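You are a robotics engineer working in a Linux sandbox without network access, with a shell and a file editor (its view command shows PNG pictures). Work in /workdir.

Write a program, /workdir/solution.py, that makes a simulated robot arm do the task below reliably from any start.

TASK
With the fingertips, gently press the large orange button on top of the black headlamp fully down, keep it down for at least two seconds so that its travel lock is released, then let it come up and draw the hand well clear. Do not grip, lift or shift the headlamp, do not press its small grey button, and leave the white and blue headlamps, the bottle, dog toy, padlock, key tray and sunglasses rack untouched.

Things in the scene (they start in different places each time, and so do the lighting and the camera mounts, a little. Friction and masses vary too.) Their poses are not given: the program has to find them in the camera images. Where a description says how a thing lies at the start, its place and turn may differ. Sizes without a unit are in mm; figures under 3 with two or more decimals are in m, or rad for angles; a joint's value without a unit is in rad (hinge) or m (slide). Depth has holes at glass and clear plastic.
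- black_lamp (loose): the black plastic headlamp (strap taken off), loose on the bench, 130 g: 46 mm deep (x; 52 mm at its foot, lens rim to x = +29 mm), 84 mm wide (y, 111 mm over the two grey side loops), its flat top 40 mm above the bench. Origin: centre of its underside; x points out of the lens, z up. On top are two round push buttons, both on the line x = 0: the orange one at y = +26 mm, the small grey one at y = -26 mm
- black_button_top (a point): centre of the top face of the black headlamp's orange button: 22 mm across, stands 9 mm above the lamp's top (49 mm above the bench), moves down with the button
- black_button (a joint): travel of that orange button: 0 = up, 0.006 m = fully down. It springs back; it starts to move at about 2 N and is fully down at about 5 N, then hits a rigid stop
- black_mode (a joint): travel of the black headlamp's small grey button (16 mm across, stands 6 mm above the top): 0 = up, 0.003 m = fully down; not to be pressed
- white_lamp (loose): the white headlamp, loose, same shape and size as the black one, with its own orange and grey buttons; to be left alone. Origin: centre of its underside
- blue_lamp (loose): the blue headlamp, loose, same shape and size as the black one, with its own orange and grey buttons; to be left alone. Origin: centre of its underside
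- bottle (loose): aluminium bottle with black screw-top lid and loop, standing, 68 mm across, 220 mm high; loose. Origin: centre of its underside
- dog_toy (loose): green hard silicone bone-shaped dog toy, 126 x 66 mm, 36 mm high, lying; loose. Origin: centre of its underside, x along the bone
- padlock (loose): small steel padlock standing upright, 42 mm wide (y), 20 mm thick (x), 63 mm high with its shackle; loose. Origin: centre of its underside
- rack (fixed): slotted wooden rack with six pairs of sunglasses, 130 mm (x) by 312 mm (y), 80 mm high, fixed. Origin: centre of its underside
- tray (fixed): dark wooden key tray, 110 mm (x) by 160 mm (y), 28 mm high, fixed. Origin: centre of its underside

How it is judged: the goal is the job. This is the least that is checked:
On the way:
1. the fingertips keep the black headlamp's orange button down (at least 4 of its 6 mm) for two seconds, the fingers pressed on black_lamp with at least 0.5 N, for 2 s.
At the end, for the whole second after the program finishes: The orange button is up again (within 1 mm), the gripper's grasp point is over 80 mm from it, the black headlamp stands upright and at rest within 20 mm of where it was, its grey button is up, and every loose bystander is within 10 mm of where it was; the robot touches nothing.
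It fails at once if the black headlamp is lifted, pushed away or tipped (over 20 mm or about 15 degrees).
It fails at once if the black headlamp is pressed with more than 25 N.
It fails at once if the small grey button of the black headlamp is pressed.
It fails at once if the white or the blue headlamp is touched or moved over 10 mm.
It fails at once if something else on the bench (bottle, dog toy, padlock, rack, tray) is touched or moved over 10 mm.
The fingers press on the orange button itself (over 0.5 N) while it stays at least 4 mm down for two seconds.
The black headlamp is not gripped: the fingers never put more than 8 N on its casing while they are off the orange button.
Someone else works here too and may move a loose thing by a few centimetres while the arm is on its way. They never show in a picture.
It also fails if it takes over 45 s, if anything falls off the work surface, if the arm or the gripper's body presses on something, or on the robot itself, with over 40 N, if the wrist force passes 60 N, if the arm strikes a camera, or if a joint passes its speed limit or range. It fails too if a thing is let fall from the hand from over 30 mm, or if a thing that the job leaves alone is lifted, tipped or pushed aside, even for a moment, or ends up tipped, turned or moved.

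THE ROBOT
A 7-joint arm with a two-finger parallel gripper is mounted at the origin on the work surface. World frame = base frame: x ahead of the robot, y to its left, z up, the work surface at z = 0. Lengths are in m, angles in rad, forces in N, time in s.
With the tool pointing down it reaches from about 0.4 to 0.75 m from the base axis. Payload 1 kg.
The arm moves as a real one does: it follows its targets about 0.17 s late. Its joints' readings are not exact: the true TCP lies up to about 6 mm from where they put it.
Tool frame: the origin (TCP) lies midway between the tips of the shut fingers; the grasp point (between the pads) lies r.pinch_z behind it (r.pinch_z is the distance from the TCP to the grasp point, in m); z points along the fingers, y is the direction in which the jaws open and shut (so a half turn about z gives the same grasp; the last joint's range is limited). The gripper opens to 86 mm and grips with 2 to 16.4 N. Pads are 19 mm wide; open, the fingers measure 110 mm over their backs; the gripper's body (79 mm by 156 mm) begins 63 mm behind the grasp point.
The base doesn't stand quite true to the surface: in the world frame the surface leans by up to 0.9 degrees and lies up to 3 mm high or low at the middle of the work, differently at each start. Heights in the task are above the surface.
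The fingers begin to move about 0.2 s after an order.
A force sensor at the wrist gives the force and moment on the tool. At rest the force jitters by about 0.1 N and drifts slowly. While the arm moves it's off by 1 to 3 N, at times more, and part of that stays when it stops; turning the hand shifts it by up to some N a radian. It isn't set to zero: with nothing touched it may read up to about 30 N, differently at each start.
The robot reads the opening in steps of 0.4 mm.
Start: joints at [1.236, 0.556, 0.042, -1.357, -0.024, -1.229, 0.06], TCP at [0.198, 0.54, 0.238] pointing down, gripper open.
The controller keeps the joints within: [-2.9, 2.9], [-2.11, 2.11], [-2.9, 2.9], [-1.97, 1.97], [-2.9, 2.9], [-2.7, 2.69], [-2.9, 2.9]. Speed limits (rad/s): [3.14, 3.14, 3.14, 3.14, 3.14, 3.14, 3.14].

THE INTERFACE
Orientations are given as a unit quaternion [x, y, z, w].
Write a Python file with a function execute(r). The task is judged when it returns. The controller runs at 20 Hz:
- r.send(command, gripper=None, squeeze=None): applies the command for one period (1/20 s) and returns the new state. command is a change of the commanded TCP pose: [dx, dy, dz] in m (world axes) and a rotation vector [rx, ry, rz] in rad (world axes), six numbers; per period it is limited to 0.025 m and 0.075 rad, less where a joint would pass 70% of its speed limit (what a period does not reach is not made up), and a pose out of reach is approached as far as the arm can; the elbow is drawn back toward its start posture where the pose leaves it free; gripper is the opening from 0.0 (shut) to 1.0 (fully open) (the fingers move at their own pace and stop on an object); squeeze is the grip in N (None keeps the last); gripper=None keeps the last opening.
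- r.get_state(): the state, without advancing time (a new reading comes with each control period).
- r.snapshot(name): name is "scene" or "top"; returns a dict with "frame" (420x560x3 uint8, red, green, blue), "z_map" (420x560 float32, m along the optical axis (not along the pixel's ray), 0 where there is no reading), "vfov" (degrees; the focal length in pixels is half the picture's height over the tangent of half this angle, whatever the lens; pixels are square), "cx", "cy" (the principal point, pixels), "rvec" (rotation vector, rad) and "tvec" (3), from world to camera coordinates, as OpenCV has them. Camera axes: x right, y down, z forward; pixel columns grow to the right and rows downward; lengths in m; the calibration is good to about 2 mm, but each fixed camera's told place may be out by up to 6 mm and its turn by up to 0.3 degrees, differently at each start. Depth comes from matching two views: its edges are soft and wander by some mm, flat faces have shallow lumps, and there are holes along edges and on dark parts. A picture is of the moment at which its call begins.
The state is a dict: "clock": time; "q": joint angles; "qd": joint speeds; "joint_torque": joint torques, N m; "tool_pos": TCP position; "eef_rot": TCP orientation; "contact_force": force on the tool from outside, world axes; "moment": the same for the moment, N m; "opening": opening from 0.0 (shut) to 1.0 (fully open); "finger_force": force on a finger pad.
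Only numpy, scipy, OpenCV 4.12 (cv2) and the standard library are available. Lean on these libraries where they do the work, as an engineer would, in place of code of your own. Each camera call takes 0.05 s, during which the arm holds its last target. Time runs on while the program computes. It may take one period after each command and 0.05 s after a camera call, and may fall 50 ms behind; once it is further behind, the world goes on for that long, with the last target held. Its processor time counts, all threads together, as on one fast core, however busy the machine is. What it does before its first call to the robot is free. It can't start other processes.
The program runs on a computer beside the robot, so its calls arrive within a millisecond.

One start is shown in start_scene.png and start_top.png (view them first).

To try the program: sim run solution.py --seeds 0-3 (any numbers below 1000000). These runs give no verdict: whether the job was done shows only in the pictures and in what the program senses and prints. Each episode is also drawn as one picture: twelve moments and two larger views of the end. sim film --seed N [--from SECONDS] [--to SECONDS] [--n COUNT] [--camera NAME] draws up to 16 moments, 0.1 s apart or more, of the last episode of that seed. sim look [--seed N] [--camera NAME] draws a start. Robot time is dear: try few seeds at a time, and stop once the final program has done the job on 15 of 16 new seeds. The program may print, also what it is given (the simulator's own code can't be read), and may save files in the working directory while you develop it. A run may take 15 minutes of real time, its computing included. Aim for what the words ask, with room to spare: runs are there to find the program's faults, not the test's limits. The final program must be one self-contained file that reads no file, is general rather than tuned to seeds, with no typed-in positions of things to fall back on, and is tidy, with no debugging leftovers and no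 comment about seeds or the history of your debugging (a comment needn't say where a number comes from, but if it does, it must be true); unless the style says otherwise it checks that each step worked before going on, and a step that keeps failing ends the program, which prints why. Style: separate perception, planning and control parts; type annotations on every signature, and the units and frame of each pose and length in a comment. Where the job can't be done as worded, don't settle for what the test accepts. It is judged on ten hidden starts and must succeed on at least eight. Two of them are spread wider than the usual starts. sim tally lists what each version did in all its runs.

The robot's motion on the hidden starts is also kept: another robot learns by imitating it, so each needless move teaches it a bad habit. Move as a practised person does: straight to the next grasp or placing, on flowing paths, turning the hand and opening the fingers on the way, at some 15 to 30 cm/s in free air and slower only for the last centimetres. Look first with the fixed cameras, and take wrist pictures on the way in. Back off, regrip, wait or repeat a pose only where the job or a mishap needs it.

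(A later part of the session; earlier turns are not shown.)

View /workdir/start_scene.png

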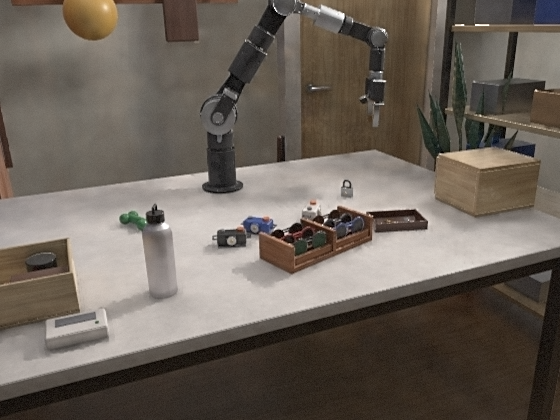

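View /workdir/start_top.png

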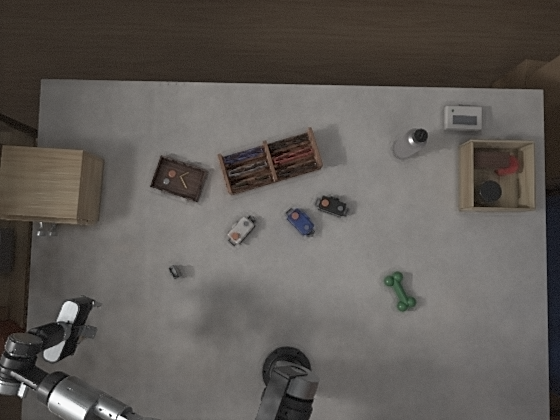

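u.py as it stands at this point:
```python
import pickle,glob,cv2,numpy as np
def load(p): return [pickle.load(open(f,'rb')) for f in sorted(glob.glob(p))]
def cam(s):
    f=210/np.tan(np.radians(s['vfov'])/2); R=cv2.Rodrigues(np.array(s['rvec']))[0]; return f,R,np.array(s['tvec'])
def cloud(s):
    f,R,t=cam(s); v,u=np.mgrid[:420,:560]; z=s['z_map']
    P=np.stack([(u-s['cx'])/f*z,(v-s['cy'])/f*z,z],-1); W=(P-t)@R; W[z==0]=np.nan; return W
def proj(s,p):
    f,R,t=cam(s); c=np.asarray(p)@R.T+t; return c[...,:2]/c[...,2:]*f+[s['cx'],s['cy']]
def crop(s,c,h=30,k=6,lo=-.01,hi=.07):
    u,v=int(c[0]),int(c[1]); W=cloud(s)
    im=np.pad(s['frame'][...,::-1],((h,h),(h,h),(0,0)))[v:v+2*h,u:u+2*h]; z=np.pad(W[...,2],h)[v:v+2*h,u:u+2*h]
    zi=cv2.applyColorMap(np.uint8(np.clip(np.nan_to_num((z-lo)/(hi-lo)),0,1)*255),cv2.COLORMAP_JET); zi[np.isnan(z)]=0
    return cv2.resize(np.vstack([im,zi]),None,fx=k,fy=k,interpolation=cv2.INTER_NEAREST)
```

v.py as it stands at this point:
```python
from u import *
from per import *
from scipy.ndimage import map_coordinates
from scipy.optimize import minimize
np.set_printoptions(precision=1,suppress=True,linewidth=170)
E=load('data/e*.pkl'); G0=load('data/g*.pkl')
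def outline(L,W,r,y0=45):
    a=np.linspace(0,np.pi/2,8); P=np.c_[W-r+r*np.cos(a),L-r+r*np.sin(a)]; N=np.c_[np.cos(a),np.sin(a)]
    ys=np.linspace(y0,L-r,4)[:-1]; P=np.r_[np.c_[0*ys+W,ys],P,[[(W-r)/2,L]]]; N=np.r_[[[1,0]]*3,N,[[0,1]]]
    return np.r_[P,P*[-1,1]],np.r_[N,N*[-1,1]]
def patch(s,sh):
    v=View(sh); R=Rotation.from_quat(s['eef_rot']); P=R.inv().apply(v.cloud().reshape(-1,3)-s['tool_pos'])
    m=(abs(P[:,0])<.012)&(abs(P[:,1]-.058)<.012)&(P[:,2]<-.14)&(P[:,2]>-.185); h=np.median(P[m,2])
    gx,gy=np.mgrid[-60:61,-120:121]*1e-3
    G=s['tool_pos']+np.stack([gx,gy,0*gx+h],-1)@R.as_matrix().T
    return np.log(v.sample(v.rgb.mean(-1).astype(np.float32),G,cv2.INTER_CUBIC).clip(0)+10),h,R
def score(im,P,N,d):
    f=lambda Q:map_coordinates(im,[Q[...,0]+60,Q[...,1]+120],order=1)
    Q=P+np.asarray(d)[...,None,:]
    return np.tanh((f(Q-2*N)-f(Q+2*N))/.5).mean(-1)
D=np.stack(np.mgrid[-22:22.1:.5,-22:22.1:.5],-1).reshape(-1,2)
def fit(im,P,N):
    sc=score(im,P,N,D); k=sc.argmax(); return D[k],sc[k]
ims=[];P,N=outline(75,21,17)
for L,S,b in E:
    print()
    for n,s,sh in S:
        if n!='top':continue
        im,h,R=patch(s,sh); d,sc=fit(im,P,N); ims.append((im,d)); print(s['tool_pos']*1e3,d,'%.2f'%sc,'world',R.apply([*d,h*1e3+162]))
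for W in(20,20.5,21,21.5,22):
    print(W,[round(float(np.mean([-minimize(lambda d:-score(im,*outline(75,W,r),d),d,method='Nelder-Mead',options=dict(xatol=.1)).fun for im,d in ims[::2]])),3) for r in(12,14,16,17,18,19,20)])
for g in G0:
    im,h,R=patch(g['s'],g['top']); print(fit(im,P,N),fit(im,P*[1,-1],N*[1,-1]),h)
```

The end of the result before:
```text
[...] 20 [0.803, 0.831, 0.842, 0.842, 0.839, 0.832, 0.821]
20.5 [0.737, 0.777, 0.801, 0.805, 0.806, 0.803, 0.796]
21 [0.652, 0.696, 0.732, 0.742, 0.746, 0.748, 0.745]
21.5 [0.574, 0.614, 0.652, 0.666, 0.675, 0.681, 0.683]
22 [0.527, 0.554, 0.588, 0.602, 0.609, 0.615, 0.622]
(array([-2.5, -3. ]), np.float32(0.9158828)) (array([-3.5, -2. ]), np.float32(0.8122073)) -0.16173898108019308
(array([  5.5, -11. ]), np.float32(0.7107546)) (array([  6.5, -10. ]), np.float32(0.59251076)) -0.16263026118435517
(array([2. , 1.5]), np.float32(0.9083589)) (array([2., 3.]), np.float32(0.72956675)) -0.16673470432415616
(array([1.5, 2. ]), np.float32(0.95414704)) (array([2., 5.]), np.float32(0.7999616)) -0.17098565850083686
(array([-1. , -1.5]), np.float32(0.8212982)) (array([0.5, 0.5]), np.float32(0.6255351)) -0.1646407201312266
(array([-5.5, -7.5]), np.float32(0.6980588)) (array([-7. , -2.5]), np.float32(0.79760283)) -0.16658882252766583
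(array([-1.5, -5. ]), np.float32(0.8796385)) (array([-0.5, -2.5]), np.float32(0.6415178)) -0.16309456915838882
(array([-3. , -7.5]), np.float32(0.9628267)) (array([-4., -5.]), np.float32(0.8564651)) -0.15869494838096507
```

```bash
cd /workdir; cat > solution.py <<'E'
"""Press and hold the orange button of the black headlamp with the shut fingertips.

Lengths are in m, angles in rad, forces in N and times in s, unless a name says pixels.
Positions are in the world (base) frame. A "seen" position is where the top camera puts
a thing; it differs from the arm's own readings by up to about two centimetres, so the
camera also measures the hand on its way in and the difference is taken out.
"""
from dataclasses import dataclass
from typing import Any, Optional

import cv2
import numpy as np
from scipy.ndimage import map_coordinates
from scipy.spatial.transform import Rotation, Slerp

Array = np.ndarray
UP = np.array([0.0, 0.0, 1.0])

# Headlamp (m, lamp frame).
LAMP_HALF = (0.023, 0.042)
LAMP_TOP = 0.040
BUTTON_Y = 0.026
BUTTON_TOP = 0.049

# Light plate on the back of the gripper's body: a rounded rectangle (m, tool frame).
PLATE_Z = -0.162
PLATE_HALF = (0.0195, 0.074)
PLATE_CORNER = 0.016

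# Room taken by the hand (m, tool frame; the body's box includes its side bracket).
BODY_HALF = (0.060, 0.080)
BODY_ABOVE_TIP = 0.070
FINGER_RADIUS = 0.025

# Motion.
PERIOD = 0.05            # s
LAG = 0.18               # s, from a command to the arm being there
REACH = (0.43, 0.74)     # m from the base axis, with the tool upright
WRIST_ABOVE_TIP = 0.30   # m
CRUISE_SPEED = 0.25      # m/s
ACCELERATION = 0.5       # m/s^2
LANDING_SPEED = 0.04     # m/s, at the end of the approach
TOUCH_SPEED = 0.014      # m/s, on meeting the button
HOVER = 0.016            # m above the button, where the approach ends
WANTED_CLEARANCE = 0.07  # m from tall things, which may yet be moved
LEAST_CLEARANCE = 0.015  # m

# Press.
TOUCH_FORCE = 1.4        # N
DOWN_FORCE = 6.5         # N, more than the spring gives before the stop
HOLD_FORCE = 8.5         # N
HOLD_TIME = 2.4          # s
ATTEMPTS = 3


class StepFailed(Exception):
    """A step did not work; the message says why."""


# ------------------------------------------------------------------ perception

class View:
    """One picture with its camera model. Points: m, world frame; pixels: (column, row)."""

    def __init__(self, shot: dict) -> None:
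        self.rgb: Array = shot["frame"].astype(np.float32)
        self.depth: Array = np.where(shot["z_map"] > 0, shot["z_map"], np.float32("nan"))
        self.focal: float = len(self.rgb) / 2 / np.tan(np.radians(shot["vfov"]) / 2)
        self.centre: Array = np.array([shot["cx"], shot["cy"]])
        self.turn: Array = Rotation.from_rotvec(shot["rvec"]).as_matrix()
        self.eye: Array = -self.turn.T @ shot["tvec"]

    def project(self, points: Array) -> Array:
        local = (points - self.eye) @ self.turn.T
        return local[..., :2] / local[..., 2:] * self.focal + self.centre

    def rays(self, pixels: Array) -> Array:
        """World directions, scaled to unit length along the optical axis."""
        return (pixels - self.centre) / self.focal @ self.turn[:2] + self.turn[2]

    def point_at_height(self, pixel: Array, z: float) -> Array:
        ray = self.rays(pixel)
        return self.eye + ray * (z - self.eye[2]) / ray[2]

    def sample(self, image: Array, points: Array) -> Array:
        """Values of an image of this view at a two-dimensional grid of points."""
        pixels = self.project(points).astype(np.float32)
        return cv2.remap(image, pixels, None, cv2.INTER_LINEAR, borderMode=cv2.BORDER_REPLICATE)

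    def measure(self, points: Array) -> Array:
        """Surface points on the lines of sight to a grid of points; NaN at holes."""
        return self.eye + self.rays(self.project(points)) * self.sample(self.depth, points)[..., None]

    def cloud(self) -> Array:
        """The surface point of each pixel; NaN at holes."""
        pixels = np.stack(np.indices(self.depth.shape)[::-1], axis=-1)
        return self.eye + self.rays(pixels) * self.depth[..., None]

    def orangeness(self) -> Array:
        """Per pixel, the excess of red over the other colours, relative to brightness."""
        red, green, blue = cv2.split(cv2.GaussianBlur(self.rgb, (0, 0), 1.0))
        return (red - (green + blue) / 2) / ((red + green + blue) / 3 + 20)


@dataclass
class Bench:
    """The work surface as the top camera sees it."""

    plane: Array  # z = plane . (x, y, 1); m, world frame
    tint: Array   # its colour under this light, with mean 1

    @staticmethod
    def fit(view: View) -> "Bench":
        points, colours = view.cloud()[::4, ::4], view.rgb[::4, ::4]
        near = (abs(points[..., 2]) < 0.03) & (np.linalg.norm(points[..., :2], axis=-1) < 0.8)
        points, colours = points[near], colours[near]
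        design = np.c_[points[:, :2], np.ones(len(points))]
        inliers = np.ones(len(points), bool)
        for tolerance in (0.012, 0.008, 0.008):
            plane = np.linalg.lstsq(design[inliers], points[inliers, 2], rcond=None)[0]
            inliers = abs(design @ plane - points[:, 2]) < tolerance
        colour = np.median(colours[inliers], axis=0)
        return Bench(plane, (colour / colour.mean()).astype(np.float32))

    def height(self, points: Array) -> Array:
        """Height (m) of world points above the surface."""
        return points[..., 2] - points[..., :2] @ self.plane[:2] - self.plane[2]


def share(hit: Array, values: Array) -> Array:
    """Per row, the share of hits among the values that are not holes (most may be)."""
    return hit.sum(axis=1) / np.maximum(np.isfinite(values).sum(axis=1), 0.3 * values.shape[1])


def casing_colour(view: View, heights: Array, button: Array) -> Optional[Array]:
    """Colour, relative to its surroundings, of the lamp under a seen button (m, world).

    None if the shape there is not a headlamp's at any turn.
    """
    x, y = np.mgrid[-0.040:0.041:0.004, -0.060:0.061:0.004].reshape(2, -1)  # m, lamp frame
    outside = np.maximum(abs(x) - LAMP_HALF[0], abs(y) - LAMP_HALF[1])
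    on_top, around = outside < -0.003, outside > 0.009
    turns = np.exp(1j * np.radians(np.arange(0, 360, 6)))
    flat = turns[:, None] * (x + 1j * (y - BUTTON_Y))
    grids = button + np.dstack([flat.real, flat.imag, np.full(flat.shape, LAMP_TOP - BUTTON_TOP)])
    found = view.sample(heights, grids)
    top, rest = found[:, on_top], found[:, around]
    fits = share(abs(top - LAMP_TOP) < 0.013, top) + share(rest < LAMP_TOP / 2, rest) - 1
    if fits.max() < 0.55:
        return None
    colours = view.sample(view.rgb, grids[[fits.argmax()]])[0]
    between_buttons = on_top & (abs(y) < 0.014)
    return np.median(colours[between_buttons], axis=0) / np.median(colours[around], axis=0)


def bright_centre(view: View, pixel: Array) -> Array:
    """Sub-pixel centre of the orange disc near a pixel; brightness is sharper than hue."""
    offsets = np.stack(np.mgrid[-5:6, -5:6][::-1], axis=-1)
    within = np.linalg.norm(offsets, axis=-1) < 4.6
    for _ in range(3):
        red = cv2.getRectSubPix(view.rgb, (11, 11), tuple(pixel))[..., 0][within]
        weights = np.maximum(red - (red.min() + red.max()) / 2, 0) + 1e-6
        pixel = pixel + np.average(offsets[within], axis=0, weights=weights)
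    return pixel


def find_button(view: View, bench: Bench, near: Optional[Array] = None) -> Optional[Array]:
    """Seen centre of the top of the black lamp's orange button (m, world), if in plain sight.

    near: its last seen position (m, world), which narrows the search.
    """
    heights = bench.height(view.cloud()).astype(np.float32)
    screened = cv2.dilate(np.uint8(heights > 0.11), np.ones((13, 13), np.uint8))
    red, green, blue = bench.tint
    orange = view.orangeness() - (red - (green + blue) / 2) > 0.12
    orange &= ~(abs(heights - BUTTON_TOP) > 0.02)
    _, _, stats, centres = cv2.connectedComponentsWithStats(np.uint8(orange))
    best, darkest = None, 0.75
    for area, pixel in zip(stats[1:, cv2.CC_STAT_AREA], centres[1:]):
        if not 15 < area < 150 or screened[round(pixel[1]), round(pixel[0])]:
            continue
        z = BUTTON_TOP - float(bench.height(view.point_at_height(pixel, BUTTON_TOP)) - BUTTON_TOP)
        rough = view.point_at_height(pixel, z)
        if near is not None and np.linalg.norm(rough - near) > 0.12:
            continue
        colour = casing_colour(view, heights, rough)
        if colour is not None and colour.max() < darkest and colour[2] < 1.2 * colour[0]:
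            best, darkest = view.point_at_height(bright_centre(view, pixel), z), colour.max()
    return best


def find_tall_things(view: View, bench: Bench, tip: Array) -> Array:
    """Points (m, world) on things high enough to meet the hand's body; tip: the TCP now."""
    points = view.cloud()
    heights = bench.height(points)
    robot = cv2.dilate(np.uint8(heights > 0.28), np.ones((21, 21), np.uint8)) > 0
    robot |= np.linalg.norm(points[..., :2] - tip[:2], axis=-1) < 0.12
    radius = np.linalg.norm(points[..., :2], axis=-1)
    tall = points[(heights > 0.105) & ~robot & (radius > 0.25) & (radius < 0.95)]
    return np.unique(np.round(tall, 2), axis=0)


def plate_outline() -> tuple[Array, Array]:
    """Points (m, tool x and y) round the plate's +y end, and their outward normals."""
    half_x, half_y = PLATE_HALF
    angles = np.r_[np.zeros(3), np.linspace(0, np.pi / 2, 8)]
    normals = np.c_[np.cos(angles), np.sin(angles)]
    points = [half_x - PLATE_CORNER, half_y - PLATE_CORNER] + PLATE_CORNER * normals
    points[:3, 1] -= [0.012, 0.008, 0.004]
    return np.r_[points, points * [-1, 1]], np.r_[normals, normals * [-1, 1]]


def find_hand_offset(view: View, tip: Array, turn: Rotation) -> Optional[Array]:
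    """Seen hand position minus the arm's reading (m, world), or None if the plate is hidden.

    tip, turn: the TCP pose that the arm read at the moment of the picture (world frame).
    """
    axes = turn.as_matrix().T
    middle = tip + PLATE_Z * axes[2]
    shifts = np.stack(np.mgrid[-0.022:0.0221:0.001, -0.022:0.0221:0.001], axis=-1).reshape(-1, 2)
    patch = np.stack(np.mgrid[-0.01:0.011:0.002, 0.048:0.063:0.002], axis=-1)
    brightness = np.log(view.rgb[..., 1] + 10)
    points, normals = plate_outline()
    best, best_contrast = None, 0.6
    for end in (1, -1):
        plane = end * axes[:2]
        edge = points + shifts[:, None]
        inner = view.sample(brightness, middle + (edge - 0.002 * normals) @ plane)
        outer = view.sample(brightness, middle + (edge + 0.002 * normals) @ plane)
        contrast = np.tanh(2 * (inner - outer)).mean(axis=1)
        if contrast.max() < best_contrast:
            continue
        shift = shifts[contrast.argmax()]
        rises = view.measure(middle + (patch + shift) @ plane)[..., 2] - middle[2]
        level = abs(rises) < 0.022
        if level.mean() < 0.5:
            continue
        landmark = middle + np.array([0.0, PLATE_HALF[1]]) @ plane
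        pixel = view.project(landmark + shift @ plane)
        best = view.point_at_height(pixel, landmark[2] + np.median(rises[level])) - landmark
        best_contrast = contrast.max()
    return best


class SideWatch:
    """Tells from the scene camera that the button has left its place once the hand hides it."""

    def __init__(self, view: View, button: Array) -> None:
        """button: its seen position (m, world) at the time of the view."""
        window = self._window(view, button, 15)
        row, column = np.unravel_index(window.argmax(), window.shape)
        self.slip: Array = np.array([column - 7, row - 7])  # pixels, between the two cameras
        self.level: float = float(window.max())
        self.usable: bool = self.level > 0.35 and abs(self.slip).max() < 7

    @staticmethod
    def _window(view: View, button: Array, size: int) -> Array:
        return cv2.getRectSubPix(view.orangeness(), (size, size), tuple(view.project(button)))

    def still_there(self, view: View, button: Array) -> bool:
        """Whether orange still shows at a seen position (m, world)."""
        column, row = self.slip + 7
        return self._window(view, button, 15)[row, column] > 0.55 * self.level


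# -------------------------------------------------------------------- planning

class Route:
    """A cubic Bezier path of the TCP along which the hand turns."""

    def __init__(self, controls: Array, first: Rotation, last: Rotation) -> None:
        """controls: four points (m, world); first, last: tool orientations (world)."""
        t = np.linspace(0, 1, 120)[:, None]
        self.points: Array = np.hstack(
            [(1 - t) ** 3, 3 * t * (1 - t) ** 2, 3 * t ** 2 * (1 - t), t ** 3]) @ controls
        self.arc: Array = np.r_[0, np.linalg.norm(np.diff(self.points, axis=0), axis=1).cumsum()]
        self.length: float = self.arc[-1]
        self.slerp: Slerp = Slerp([0, 1], Rotation.concatenate([first, last]))

    def pose(self, distance: Any) -> tuple[Array, Rotation]:
        """TCP pose or poses (m, world) at one or more distances (m) along the path."""
        position = np.stack([np.interp(distance, self.arc, axis) for axis in self.points.T], axis=-1)
        done = np.clip(distance / max(self.length - 0.06, self.length / 2), 0, 1)
        return position, self.slerp(done * done * (3 - 2 * done))

    def speed(self, distance: float, previous: float, step: float, final: float) -> float:
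        """Speed (m/s) for the next step (s), braking to a final speed at the end."""
        braking = np.sqrt(final ** 2 + ACCELERATION * max(self.length - distance, 0.0))
        return min(CRUISE_SPEED, previous + ACCELERATION * step, braking)


def clearance(tips: Array, turns: Rotation, tall: Array) -> float:
    """Least distance (m) from the hand at TCP poses to the columns under points (m, world)."""
    if len(tall) == 0:
        return np.inf
    relative = tall - tips[:, None]
    sideways = abs(relative[..., :2] @ turns.as_matrix()[:, :2, :2])
    below = -relative[..., 2]
    body = np.hypot(np.linalg.norm(np.maximum(sideways - BODY_HALF, 0), axis=-1),
                    np.maximum(below + BODY_ABOVE_TIP, 0))
    fingers = np.hypot(np.maximum(np.linalg.norm(sideways, axis=-1) - FINGER_RADIUS, 0),
                       np.maximum(below, 0))
    return float(min(body.min(), fingers.min()))


def press_orientation(button: Array, twist: float) -> Rotation:
    """Tool pointing down at a button (m, world), its x axis twist (rad) from the radial.

    It leans a little where the upright tool would not reach.
    """
    radius = np.linalg.norm(button[:2])
    lean = np.clip((np.clip(radius, *REACH) - radius) / WRIST_ABOVE_TIP, -0.2, 0.2)
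    return Rotation.from_euler("xzyz", [np.pi, twist, lean, np.arctan2(button[1], button[0])])


def plan_approach(tip: Array, turn: Rotation, button: Array, tall: Array) -> Route:
    """One sweep from the TCP pose to just over the button, arriving vertically (m, world).

    It bows outward only as far as the reach needs, and rises or twists only for tall things.
    """
    def route(bow: float, lift: float, twist: float) -> Route:
        midway = (tip + button) / 2
        midway[:2] *= 1 + bow / np.linalg.norm(midway[:2])
        midway[2] = max(tip[2] - 0.04, button[2] + 0.12) + lift
        controls = np.array([tip, midway, button + (0.12 + lift) * UP, button + HOVER * UP])
        return Route(controls, turn, press_orientation(button, twist))

    least_radius = min(REACH[0], np.linalg.norm(button[:2]), np.linalg.norm(tip[:2])) - 0.003
    for bow in np.arange(0, 0.5, 0.02):
        if np.linalg.norm(route(bow, 0, 0).points[:, :2], axis=1).min() > least_radius:
            break
    direct = route(bow, 0, 0)
    tall = tall[np.linalg.norm(tall[:, None, :2] - direct.points[::4, :2], axis=-1).min(axis=1) < 0.2]
    options = sorted((0.01 * abs(twist) + 0.1 * lift, lift, twist)
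                     for lift in (0.0, 0.1, 0.2) for twist in np.radians(np.arange(-90, 91, 15)))
    best, best_merit, best_room = direct, -np.inf, 0.0
    for effort, lift, twist in options:
        if WANTED_CLEARANCE - effort <= best_merit:
            break
        option = route(bow, lift, twist)
        room = clearance(*option.pose(option.arc[3::4]), tall)
        merit = min(room, WANTED_CLEARANCE) - effort
        if merit > best_merit:
            best, best_merit, best_room = option, merit, room
    if best_room < LEAST_CLEARANCE:
        raise StepFailed("there is no room for the hand at the button")
    return best


def plan_retreat(tip: Array, turn: Rotation, lookout: Array) -> Route:
    """Straight up from the TCP pose, curving back to where the lamp was last seen (m, world)."""
    end = np.r_[lookout[:2], max(lookout[2], 0.17)]
    above = np.r_[tip[:2], max(0.7 * end[2], tip[2] + 0.01)]
    return Route(np.array([tip, above, (above + end) / 2 + 0.02 * UP, end]), turn, turn)


# --------------------------------------------------------------------- control

class Arm:
    """Steers the TCP's reading to absolute poses (m, world), with the fingers shut."""

    def __init__(self, robot: Any) -> None:
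        self.robot = robot
        self.target: Array = self.tip          # sum of the commands sent
        self.target_turn: Rotation = self.turn
        self.drift: Array = np.zeros(3)        # reading minus the target of LAG ago
        self.history: list[Array] = [np.r_[self.clock, self.target]]

    @property
    def clock(self) -> float:
        return self.robot.get_state()["clock"]

    @property
    def tip(self) -> Array:
        return np.array(self.robot.get_state()["tool_pos"])

    @property
    def turn(self) -> Rotation:
        return Rotation.from_quat(self.robot.get_state()["eef_rot"])

    @property
    def force(self) -> Array:
        """Wrist force (N, world axes), not set to zero."""
        return np.array(self.robot.get_state()["contact_force"])

    @property
    def aim(self) -> Array:
        """Where the reading will settle in free air (m, world)."""
        return self.target + self.drift

    def look(self, camera: str) -> View:
        return View(self.robot.snapshot(camera))

    def go(self, position: Array, turn: Rotation, free: bool = True) -> None:
        """One period toward a pose (m, world); in free air the drift is learnt as well."""
        shift = limited(position - self.aim, 0.024)
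        spin = limited((turn * self.target_turn.inv()).as_rotvec(), 0.07)
        self.robot.send(np.r_[shift, spin], gripper=0.0)
        self.target = self.target + shift
        self.target_turn = Rotation.from_rotvec(spin) * self.target_turn
        self.history.append(np.r_[self.clock, self.target])
        if free:
            times, *axes = np.array(self.history[-12:]).T
            due = np.array([np.interp(self.clock - LAG, times, axis) for axis in axes])
            self.drift = self.drift + 0.12 * (self.tip - due - self.drift)


def limited(vector: Array, length: float) -> Array:
    return vector * min(1.0, length / max(np.linalg.norm(vector), 1e-12))


class Job:
    """The steps of the task, and what has been learnt of the scene."""

    def __init__(self, arm: Arm) -> None:
        self.arm = arm
        view = arm.look("top")
        self.bench: Bench = Bench.fit(view)
        self.tall: Array = find_tall_things(view, self.bench, arm.tip)
        self.button: Optional[Array] = find_button(view, self.bench)  # seen; m, world
        self.hand_offset: Optional[Array] = None                      # m, world
        self.lookout: Array = arm.tip  # last TCP position with the button in sight; m, world

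    @property
    def goal(self) -> Array:
        """The TCP reading at which the fingertips meet the button (m, world)."""
        return self.button if self.hand_offset is None else self.button - self.hand_offset

    def locate(self) -> None:
        """Find the button afresh, with the arm out of the way."""
        for _ in range(4):
            found = find_button(self.arm.look("top"), self.bench)
            if found is not None:
                self.button = found
                return
        raise StepFailed("the black headlamp's orange button is not in sight")

    def track(self) -> None:
        """Update the button's position and the hand's offset from one top picture."""
        tip, turn = self.arm.tip, self.arm.turn
        view = self.arm.look("top")
        found = find_button(view, self.bench, self.button)
        if found is not None:
            self.button, self.lookout = found, tip
        offset = find_hand_offset(view, tip, turn)
        if offset is not None:
            known = self.hand_offset
            self.hand_offset = offset if known is None else (known + offset) / 2

    def approach(self) -> None:
        """Sweep to just over the button, bending the path to what the pictures show."""
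        arm, planned = self.arm, self.goal
        watch = SideWatch(arm.look("scene"), self.button)
        route = plan_approach(arm.aim, arm.target_turn, planned, self.tall)
        resting_force = arm.force
        bend, bend_rate = np.zeros(3), np.zeros(3)  # m and m/s, world
        distance, speed, since_look, looked = 0.0, 0.0, 0, False
        while distance < route.length:
            left = route.length - distance
            look = since_look >= 3 and 0.035 < left < 0.40
            # A picture costs a period: the commands before and after it share the lost way.
            step = PERIOD * (1.5 if look or looked else 1.0)
            speed = route.speed(distance, speed, step, LANDING_SPEED)
            distance += speed * step
            bend_rate += (49 * (self.goal - planned - bend) - 14 * bend_rate) * PERIOD
            bend += bend_rate * PERIOD
            position, turn = route.pose(distance)
            arm.go(position + bend, turn)
            if np.linalg.norm(arm.force - resting_force) > 15:
                raise StepFailed("the hand met something on its way")
            if look:
                self.track()
                if clearance(self.goal[None], route.slerp([1.0]), self.tall) < LEAST_CLEARANCE:
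                    raise StepFailed("the headlamp is now too near something tall")
            since_look, looked = 0 if look else since_look + 1, look
        if self.hand_offset is None:
            raise StepFailed("the top camera could not find the hand")
        if watch.usable and not watch.still_there(arm.look("scene"), self.button):
            raise StepFailed("the headlamp was moved while the hand hid it")

    def touch(self) -> float:
        """Sink onto the button; returns the vertical force reading of free air (N)."""
        arm, goal = self.arm, self.goal
        free_air = [arm.force[2]]
        deadline = arm.clock + 4.0
        while arm.clock < deadline and arm.tip[2] > goal[2] - 0.007:
            gap = arm.aim[2] - goal[2]
            speed = np.interp(gap, [0.004, HOVER], [TOUCH_SPEED, LANDING_SPEED])
            sideways = (goal - arm.aim) * [1, 1, 0]
            if np.linalg.norm(sideways) > 0.003:
                speed = 0.0
            arm.go(arm.aim + limited(0.4 * sideways, 0.005) - speed * PERIOD * UP, arm.target_turn)
            zero = float(np.median(free_air[-10:]))
            if arm.tip[2] < goal[2] + 0.010 and arm.force[2] - zero > TOUCH_FORCE:
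                return zero
            free_air.append(arm.force[2])
        raise StepFailed("the fingertips did not meet the button")

    def press(self, zero: float) -> None:
        """Push the button to its stop and hold it there; zero: the free-air reading (N)."""
        arm = self.arm
        touch_z, deadline = arm.tip[2], arm.clock + 7.0
        down_since: Optional[float] = None
        while arm.clock < deadline:
            force, travel = arm.force[2] - zero, touch_z - arm.tip[2]
            if force > 18 or (force > 5.5 and travel < 0.002):
                raise StepFailed("what the fingertips met did not give like the button")
            if travel > 0.016:
                raise StepFailed("the fingertips slipped off the button")
            if down_since is None and force > DOWN_FORCE and travel > 0.004:
                down_since = arm.clock
            elif force < DOWN_FORCE - 1:
                down_since = None
            if down_since is not None and arm.clock - down_since > HOLD_TIME:
                return
            gain = 0.001 if down_since is None else 0.0006  # m/s per N
            arm.go(arm.aim - gain * (HOLD_FORCE - force) * PERIOD * UP, arm.target_turn, free=False)
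        raise StepFailed("the button did not stay at its stop")

    def retreat(self) -> None:
        """Let the button up and draw the hand out of the top camera's line of sight."""
        arm = self.arm
        route = plan_retreat(arm.aim, arm.target_turn, self.lookout)
        distance, speed = 0.0, 0.0
        while distance < route.length:
            speed = route.speed(distance, speed, PERIOD, 0.02)
            distance += speed * PERIOD
            arm.go(*route.pose(distance), free=False)
        for _ in range(round(LAG / PERIOD)):
            arm.go(arm.aim, arm.target_turn, free=False)

    def confirm(self) -> None:
        """Check that the hand is clear and that the lamp stands where it stood."""
        if np.linalg.norm(self.arm.tip - self.goal) < 0.10:
            raise StepFailed("the hand did not get clear of the button")
        before = self.button
        self.locate()
        if np.linalg.norm(self.button - before) > 0.01:
            raise StepFailed("the headlamp has shifted")

    def run(self) -> None:
        if self.button is None:
            self.locate()
        for attempt in range(1, ATTEMPTS + 1):
            start = self.arm.aim
            try:
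                self.approach()
                self.press(self.touch())
            except StepFailed as failure:
                if attempt == ATTEMPTS or np.array_equal(self.arm.aim, start):
                    if not np.array_equal(self.arm.aim, start):
                        self.retreat()
                    raise
                print(f"Trying again: {failure}.")
                self.retreat()
                self.locate()
            else:
                self.retreat()
                self.confirm()
                return


def execute(r: Any) -> None:
    try:
        Job(Arm(r)).run()
    except StepFailed as failure:
        print(f"Stopped: {failure}.")
    else:
        print("The button was held down and let up; the hand is clear.")
E
sed -i '/^from scipy.ndimage/d' solution.py
cat > v.py <<'E'
from u import load,proj
from solution import *
import time
np.set_printoptions(precision=1,suppress=True,linewidth=170)
for g in load('data/g*.pkl'):
    t=time.time(); v=View(g['top']); be=Bench.fit(v); s=g['s']; tall=find_tall_things(v,be,s['tool_pos']); b=find_button(v,be); b2=find_button(View(g['top2']),be)
    w=SideWatch(View(g['scene']),b); t1=time.time()
    R=Rotation.from_quat(s['eef_rot']); r=plan_approach(s['tool_pos'],R,b,tall); t2=time.time()
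    print(b*1e3,(b2-b)*1e3,len(tall),w.slip,round(w.level,2),w.usable,round(r.length,2),round(clearance(*r.pose(r.arc),tall),3),np.linalg.norm(r.points[:,:2],axis=1).min().round(3),(r.slerp(1.).as_euler('xyz',degrees=True)[2]-np.degrees(np.arctan2(b[1],b[0]))).round(),round(t1-t,3),round(t2-t1,3))
    m=(tall[:,1]<0)&(tall[:,1]>-.5); print('   bottle',tall[m].min(0)*1e3,tall[m].max(0)*1e3, 'other',tall[(tall[:,1]>=-.2)&(tall[:,1]<.45)]*1e3)
for L,S,b in load('data/e*.pkl'):
    print(); be=Bench.fit(View(S[0][2]))
    for n,s,sh in S:
        if n!='top':continue
        t=time.time();v=View(sh); f=find_button(v,be,b); o=find_hand_offset(v,s['tool_pos'],Rotation.from_quat(s['eef_rot']))
        print(s['tool_pos']*1e3,None if f is None else f*1e3,None if o is None else o*1e3,round(time.time()-t,3))
E
OMP_NUM_THREADS=1 python v.py
```

```text
Traceback (most recent call last):
  File "/workdir/v.py", line 8, in <module>
    R=Rotation.from_quat(s['eef_rot']); r=plan_approach(s['tool_pos'],R,b,tall); t2=time.time()
                                          ~~~~~~~~~~~~~^^^^^^^^^^^^^^^^^^^^^^^^
  File "/workdir/solution.py", line 329, in plan_approach
    if np.linalg.norm(route(bow, 0, 0).points[:, :2], axis=1).min() > least_radius:
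                      ~~~~~^^^^^^^^^^^
  File "/workdir/solution.py", line 325, in route
    return Route(controls, turn, press_orientation(button, twist))
                                 ~~~~~~~~~~~~~~~~~^^^^^^^^^^^^^^^
  File "/workdir/solution.py", line 312, in press_orientation
    return Rotation.from_euler("xzyz", [np.pi, twist, lean, np.arctan2(button[1], button[0])])
           ~~~~~~~~~~~~~~~~~~~^^^^^^^^^^^^^^^^^^^^^^^^^^^^^^^^^^^^^^^^^^^^^^^^^^^^^^^^^^^^^^^^
  File "scipy/spatial/transform/_rotation.pyx", line 1413, in scipy.spatial.transform._rotation.Rotation.from_euler
ValueError: Expected axis specification to be a non-empty string of upto 3 characters, got xzyz
```

```bash
cd /workdir; python - <<'E'
s=open('solution.py').read()
s=s.replace('''    return Rotation.from_euler("xzyz", [np.pi, twist, lean, np.arctan2(button[1], button[0])])''','''    bearing = np.arctan2(button[1], button[0])
    return Rotation.from_euler("zyz", [twist, lean, bearing]) * Rotation.from_euler("x", np.pi)''')
open('solution.py','w').write(s)
E
OMP_NUM_THREADS=1 python v.py
```

```text
[432.9 -85.3  43.5] [-0.  -0.1 -0. ] 1124 [1 3] 0.47 True 0.73 0.192 0.431 -0.0 0.134 0.003
   bottle [ 640. -380.  100.] [ 720. -320.  220.] other []
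[530.9  51.7  46.7] [-0.1 -0.  -0. ] 878 [-3  4] 0.39 True 0.64 0.26 0.467 0.0 0.106 0.002
   bottle [ 640. -430.  100.] [ 720. -370.  210.] other []
[ 496.6 -342.4   48.6] [0.  0.1 0. ] 850 [0 4] 0.43 True 0.98 0.11 0.431 -0.0 0.105 0.002
   bottle [ 660. -460.  110.] [ 730. -390.  210.] other []
[483.2 149.6  60.2] [-0.  -0.1  0. ] 878 [-1  0] 0.31 False 0.53 0.246 0.478 0.0 0.093 0.002
   bottle [ 690. -430.  110.] [ 760. -340.  220.] other []
[347.7 327.   52.7] [ 0.1 -0.1 -0. ] 786 [-2  2] 0.37 True 0.33 0.262 0.477 0.0 0.117 0.001
   bottle [ 630. -390.  100.] [ 700. -320.  210.] other []
[595.8 198.4  55.8] [ 0. -0. -0.] 980 [1 4] 0.25 False 0.57 0.185 0.538 -0.0 0.108 0.001
   bottle [ 700. -430.  110.] [ 770. -350.  220.] other []
[ 698.4 -111.8   48.9] [-0.1  0.  -0. ] 791 [0 0] 0.39 True 0.86 0.162 0.485 0.0 0.108 0.001
   bottle [ 670. -440.  110.] [ 740. -360.  220.] other []
[663.5 262.5  49.8] [-0. -0.  0.] 1062 [ 2 -5] 0.38 True 0.59 0.142 0.562 -0.0 0.116 0.002
   bottle [ 710. -380.  100.] [ 790. -310.  210.] other []

[196.7 540.3 238.2] [530.9  51.7  46.7] [-6.9  7.8  2.9] 0.02
[199.8 540.  238.4] [530.9  51.6  46.7] [-6.7  7.5  3.7] 0.021
[230.3 525.2 235.1] [530.9  51.5  46.7] [-6.5  8.5  2.4] 0.02
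[275.6 498.1 222.2] [530.9  51.6  46.7] [-6.2  8.5  1.9] 0.02
[333.2 455.7 208.2] [531.   51.6  46.7] [-6.5  9.   2.1] 0.019
[393.1 397.3 192. ] [531.   51.6  46.7] [-5.8 10.7  2.1] 0.019
[446.2 326.8 174.7] [530.9  51.6  46.7] [-5.4 11.9  1.7] 0.019
[486.5 250.3 157.6] [530.9  51.5  46.7] [-5.9 11.7 -1. ] 0.019
[512.  176.  142.1] [530.9  51.6  46.7] [-6.4 12.6 -0.4] 0.019
[524.5 115.  129.5] None [-5.6 12.1 -1. ] 0.018
[528.8  72.5 121.2] None [-4.9 13.5  0. ] 0.018
[529.2  53.2  75.2] None [-4.4 13.6  0.1] 0.019
[531.3  53.1  42.7] None [-4.5 14.6 -0.3] 0.018

[196.4 539.3 231.6] [483.2 149.6  60.2] [3.4 1.5 8.9] 0.021
[201.4 538.7 236.1] [483.2 149.6  60.2] [4.3 1.3 8.6] 0.02
[233.7 519.9 230.9] [483.1 149.5  60.2] [3.5 1.5 9.1] 0.022
[283.2 486.1 220.7] [483.1 149.5  60.2] [3.6 2.1 7.9] 0.02
[341.2 434.5 204.7] [483.1 149.5  60.2] [3.3 1.6 7. ] 0.021
[395.9 368.9 186.9] [483.1 149.5  60.2] [2.8 1.7 9.2] 0.019
[438.6 297.4 169.9] [483.2 149.1  60.2] [ 3.1  1.7 10. ] 0.02
[465.8 230.9 154.9] [483.2 149.4  60.2] [2.6 3.8 8.6] 0.02
[479.6 180.6 143.8] None [3.  3.8 9.6] 0.019
[484.9 152.1 138. ] None [3.2 5.  5.9] 0.018
[485.2 149.   96. ] None [2.1 4.6 7.9] 0.018
[485.7 149.2  47.2] None [2.1 4.5 8.9] 0.018

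[196.2 536.7 235.5] [432.9 -85.3  43.5] [-2.6 -1.2  0.1] 0.02
[199.8 538.  237.4] [432.9 -85.3  43.5] [-1.7 -1.5 -0.2] 0.02
[223.6 524.8 234.1] [432.9 -85.4  43.5] [-1.8 -1.  -1.2] 0.02
[260.9 499.2 227.3] [432.9 -85.3  43.5] [-1.9 -0.7 -1.6] 0.02
[308.6 459.3 217.8] [432.9 -85.4  43.5] [-1.9 -1.4  1. ] 0.02
[359.5 404.1 206.1] [432.9 -85.3  43.5] [-2.1 -1.1  0.8] 0.02
[406.2 335.4 192.8] [433.  -85.8  43.5] [-0.8 -0.7  0.3] 0.02
[442.1 258.  178.5] [433.1 -86.1  43.5] [-0.9 -0.7  1.1] 0.02
[464.  177.5 164.8] [433.  -86.1  43.5] [-0.9 -0.3 -0.6] 0.021
[472.  100.1 152.7] [432.9 -85.3  43.5] [-0.1  0.   1.7] 0.021
[467.9  32.6 139.4] [432.9 -85.2  43.5] [0.8 0.3 4. ] 0.021
[457.6 -20.6 128.9] None [1.9 0.1 1.9] 0.018
[446.5 -57.7 121.6] None [ 1. -0.  1.] 0.018
[438.7 -78.3 117.4] None [ 1.9 -0.   2.2] 0.018
[436.5 -83.6  76.4] None [ 1.9 -0.   2.5] 0.018
[436.7 -83.6  39.6] None [1.  0.2 2.8] 0.019

[197.  540.2 238.2] [ 496.6 -342.4   48.6] [3.3 2.4 4.5] 0.021
[198.  539.9 238.3] [ 496.5 -342.6   48.6] [3.1 0.9 5.8] 0.019
[221.7 531.9 239. ] [ 496.5 -342.5   48.6] [3.5 1.8 5.8] 0.02
[255.5 517.3 231.7] [ 496.5 -342.6   48.6] [2.9 1.4 7.6] 0.021
[303.  492.6 225.4] [ 496.5 -342.5   48.6] [2.9 2.3 5.1] 0.02
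[359.8 455.3 217.7] [ 496.5 -342.5   48.6] [2.3 2.7 5.4] 0.021
[420.5 403.1 208.6] [ 496.5 -342.5   48.6] [3.4 3.7 4.4] 0.022
[478.8 336.5 198.5] [ 496.4 -343.    48.6] [3.9 4.2 7. ] 0.021
[529.5 255.5 187.8] [ 496.2 -343.6   48.6] [3.5 4.7 4.4] 0.021
[567.2 163.8 176.4] [ 496.3 -342.2   48.6] [4.7 5.5 6.3] 0.021
[589.4  67.2 165.4] [ 496.5 -342.1   48.6] [5.2 7.  6.5] 0.022
[595.4 -28.1 154.9] [ 496.5 -341.9   48.6] [5.3 6.5 6.3] 0.02
[ 587.4 -116.1  145.4] [ 496.5 -342.5   48.6] [6.7 7.7 5.4] 0.021
[ 569.1 -194.3  137.4] [ 496.5 -342.5   48.6] [7.7 6.8 4.6] 0.021
[ 544.6 -257.1  130.2] None [7.4 6.9 5.9] 0.02
[ 522.7 -300.7  124. ] None [7.9 6.9 7.3] 0.019
[ 506.3 -329.   120.4] None [8.2 6.6 7.4] 0.019
[ 497.6 -341.6   76.5] None [8.5 5.6 5.3] 0.018
[ 499.1 -342.9   39. ] None [8.4 5.8 5.7] 0.019
```

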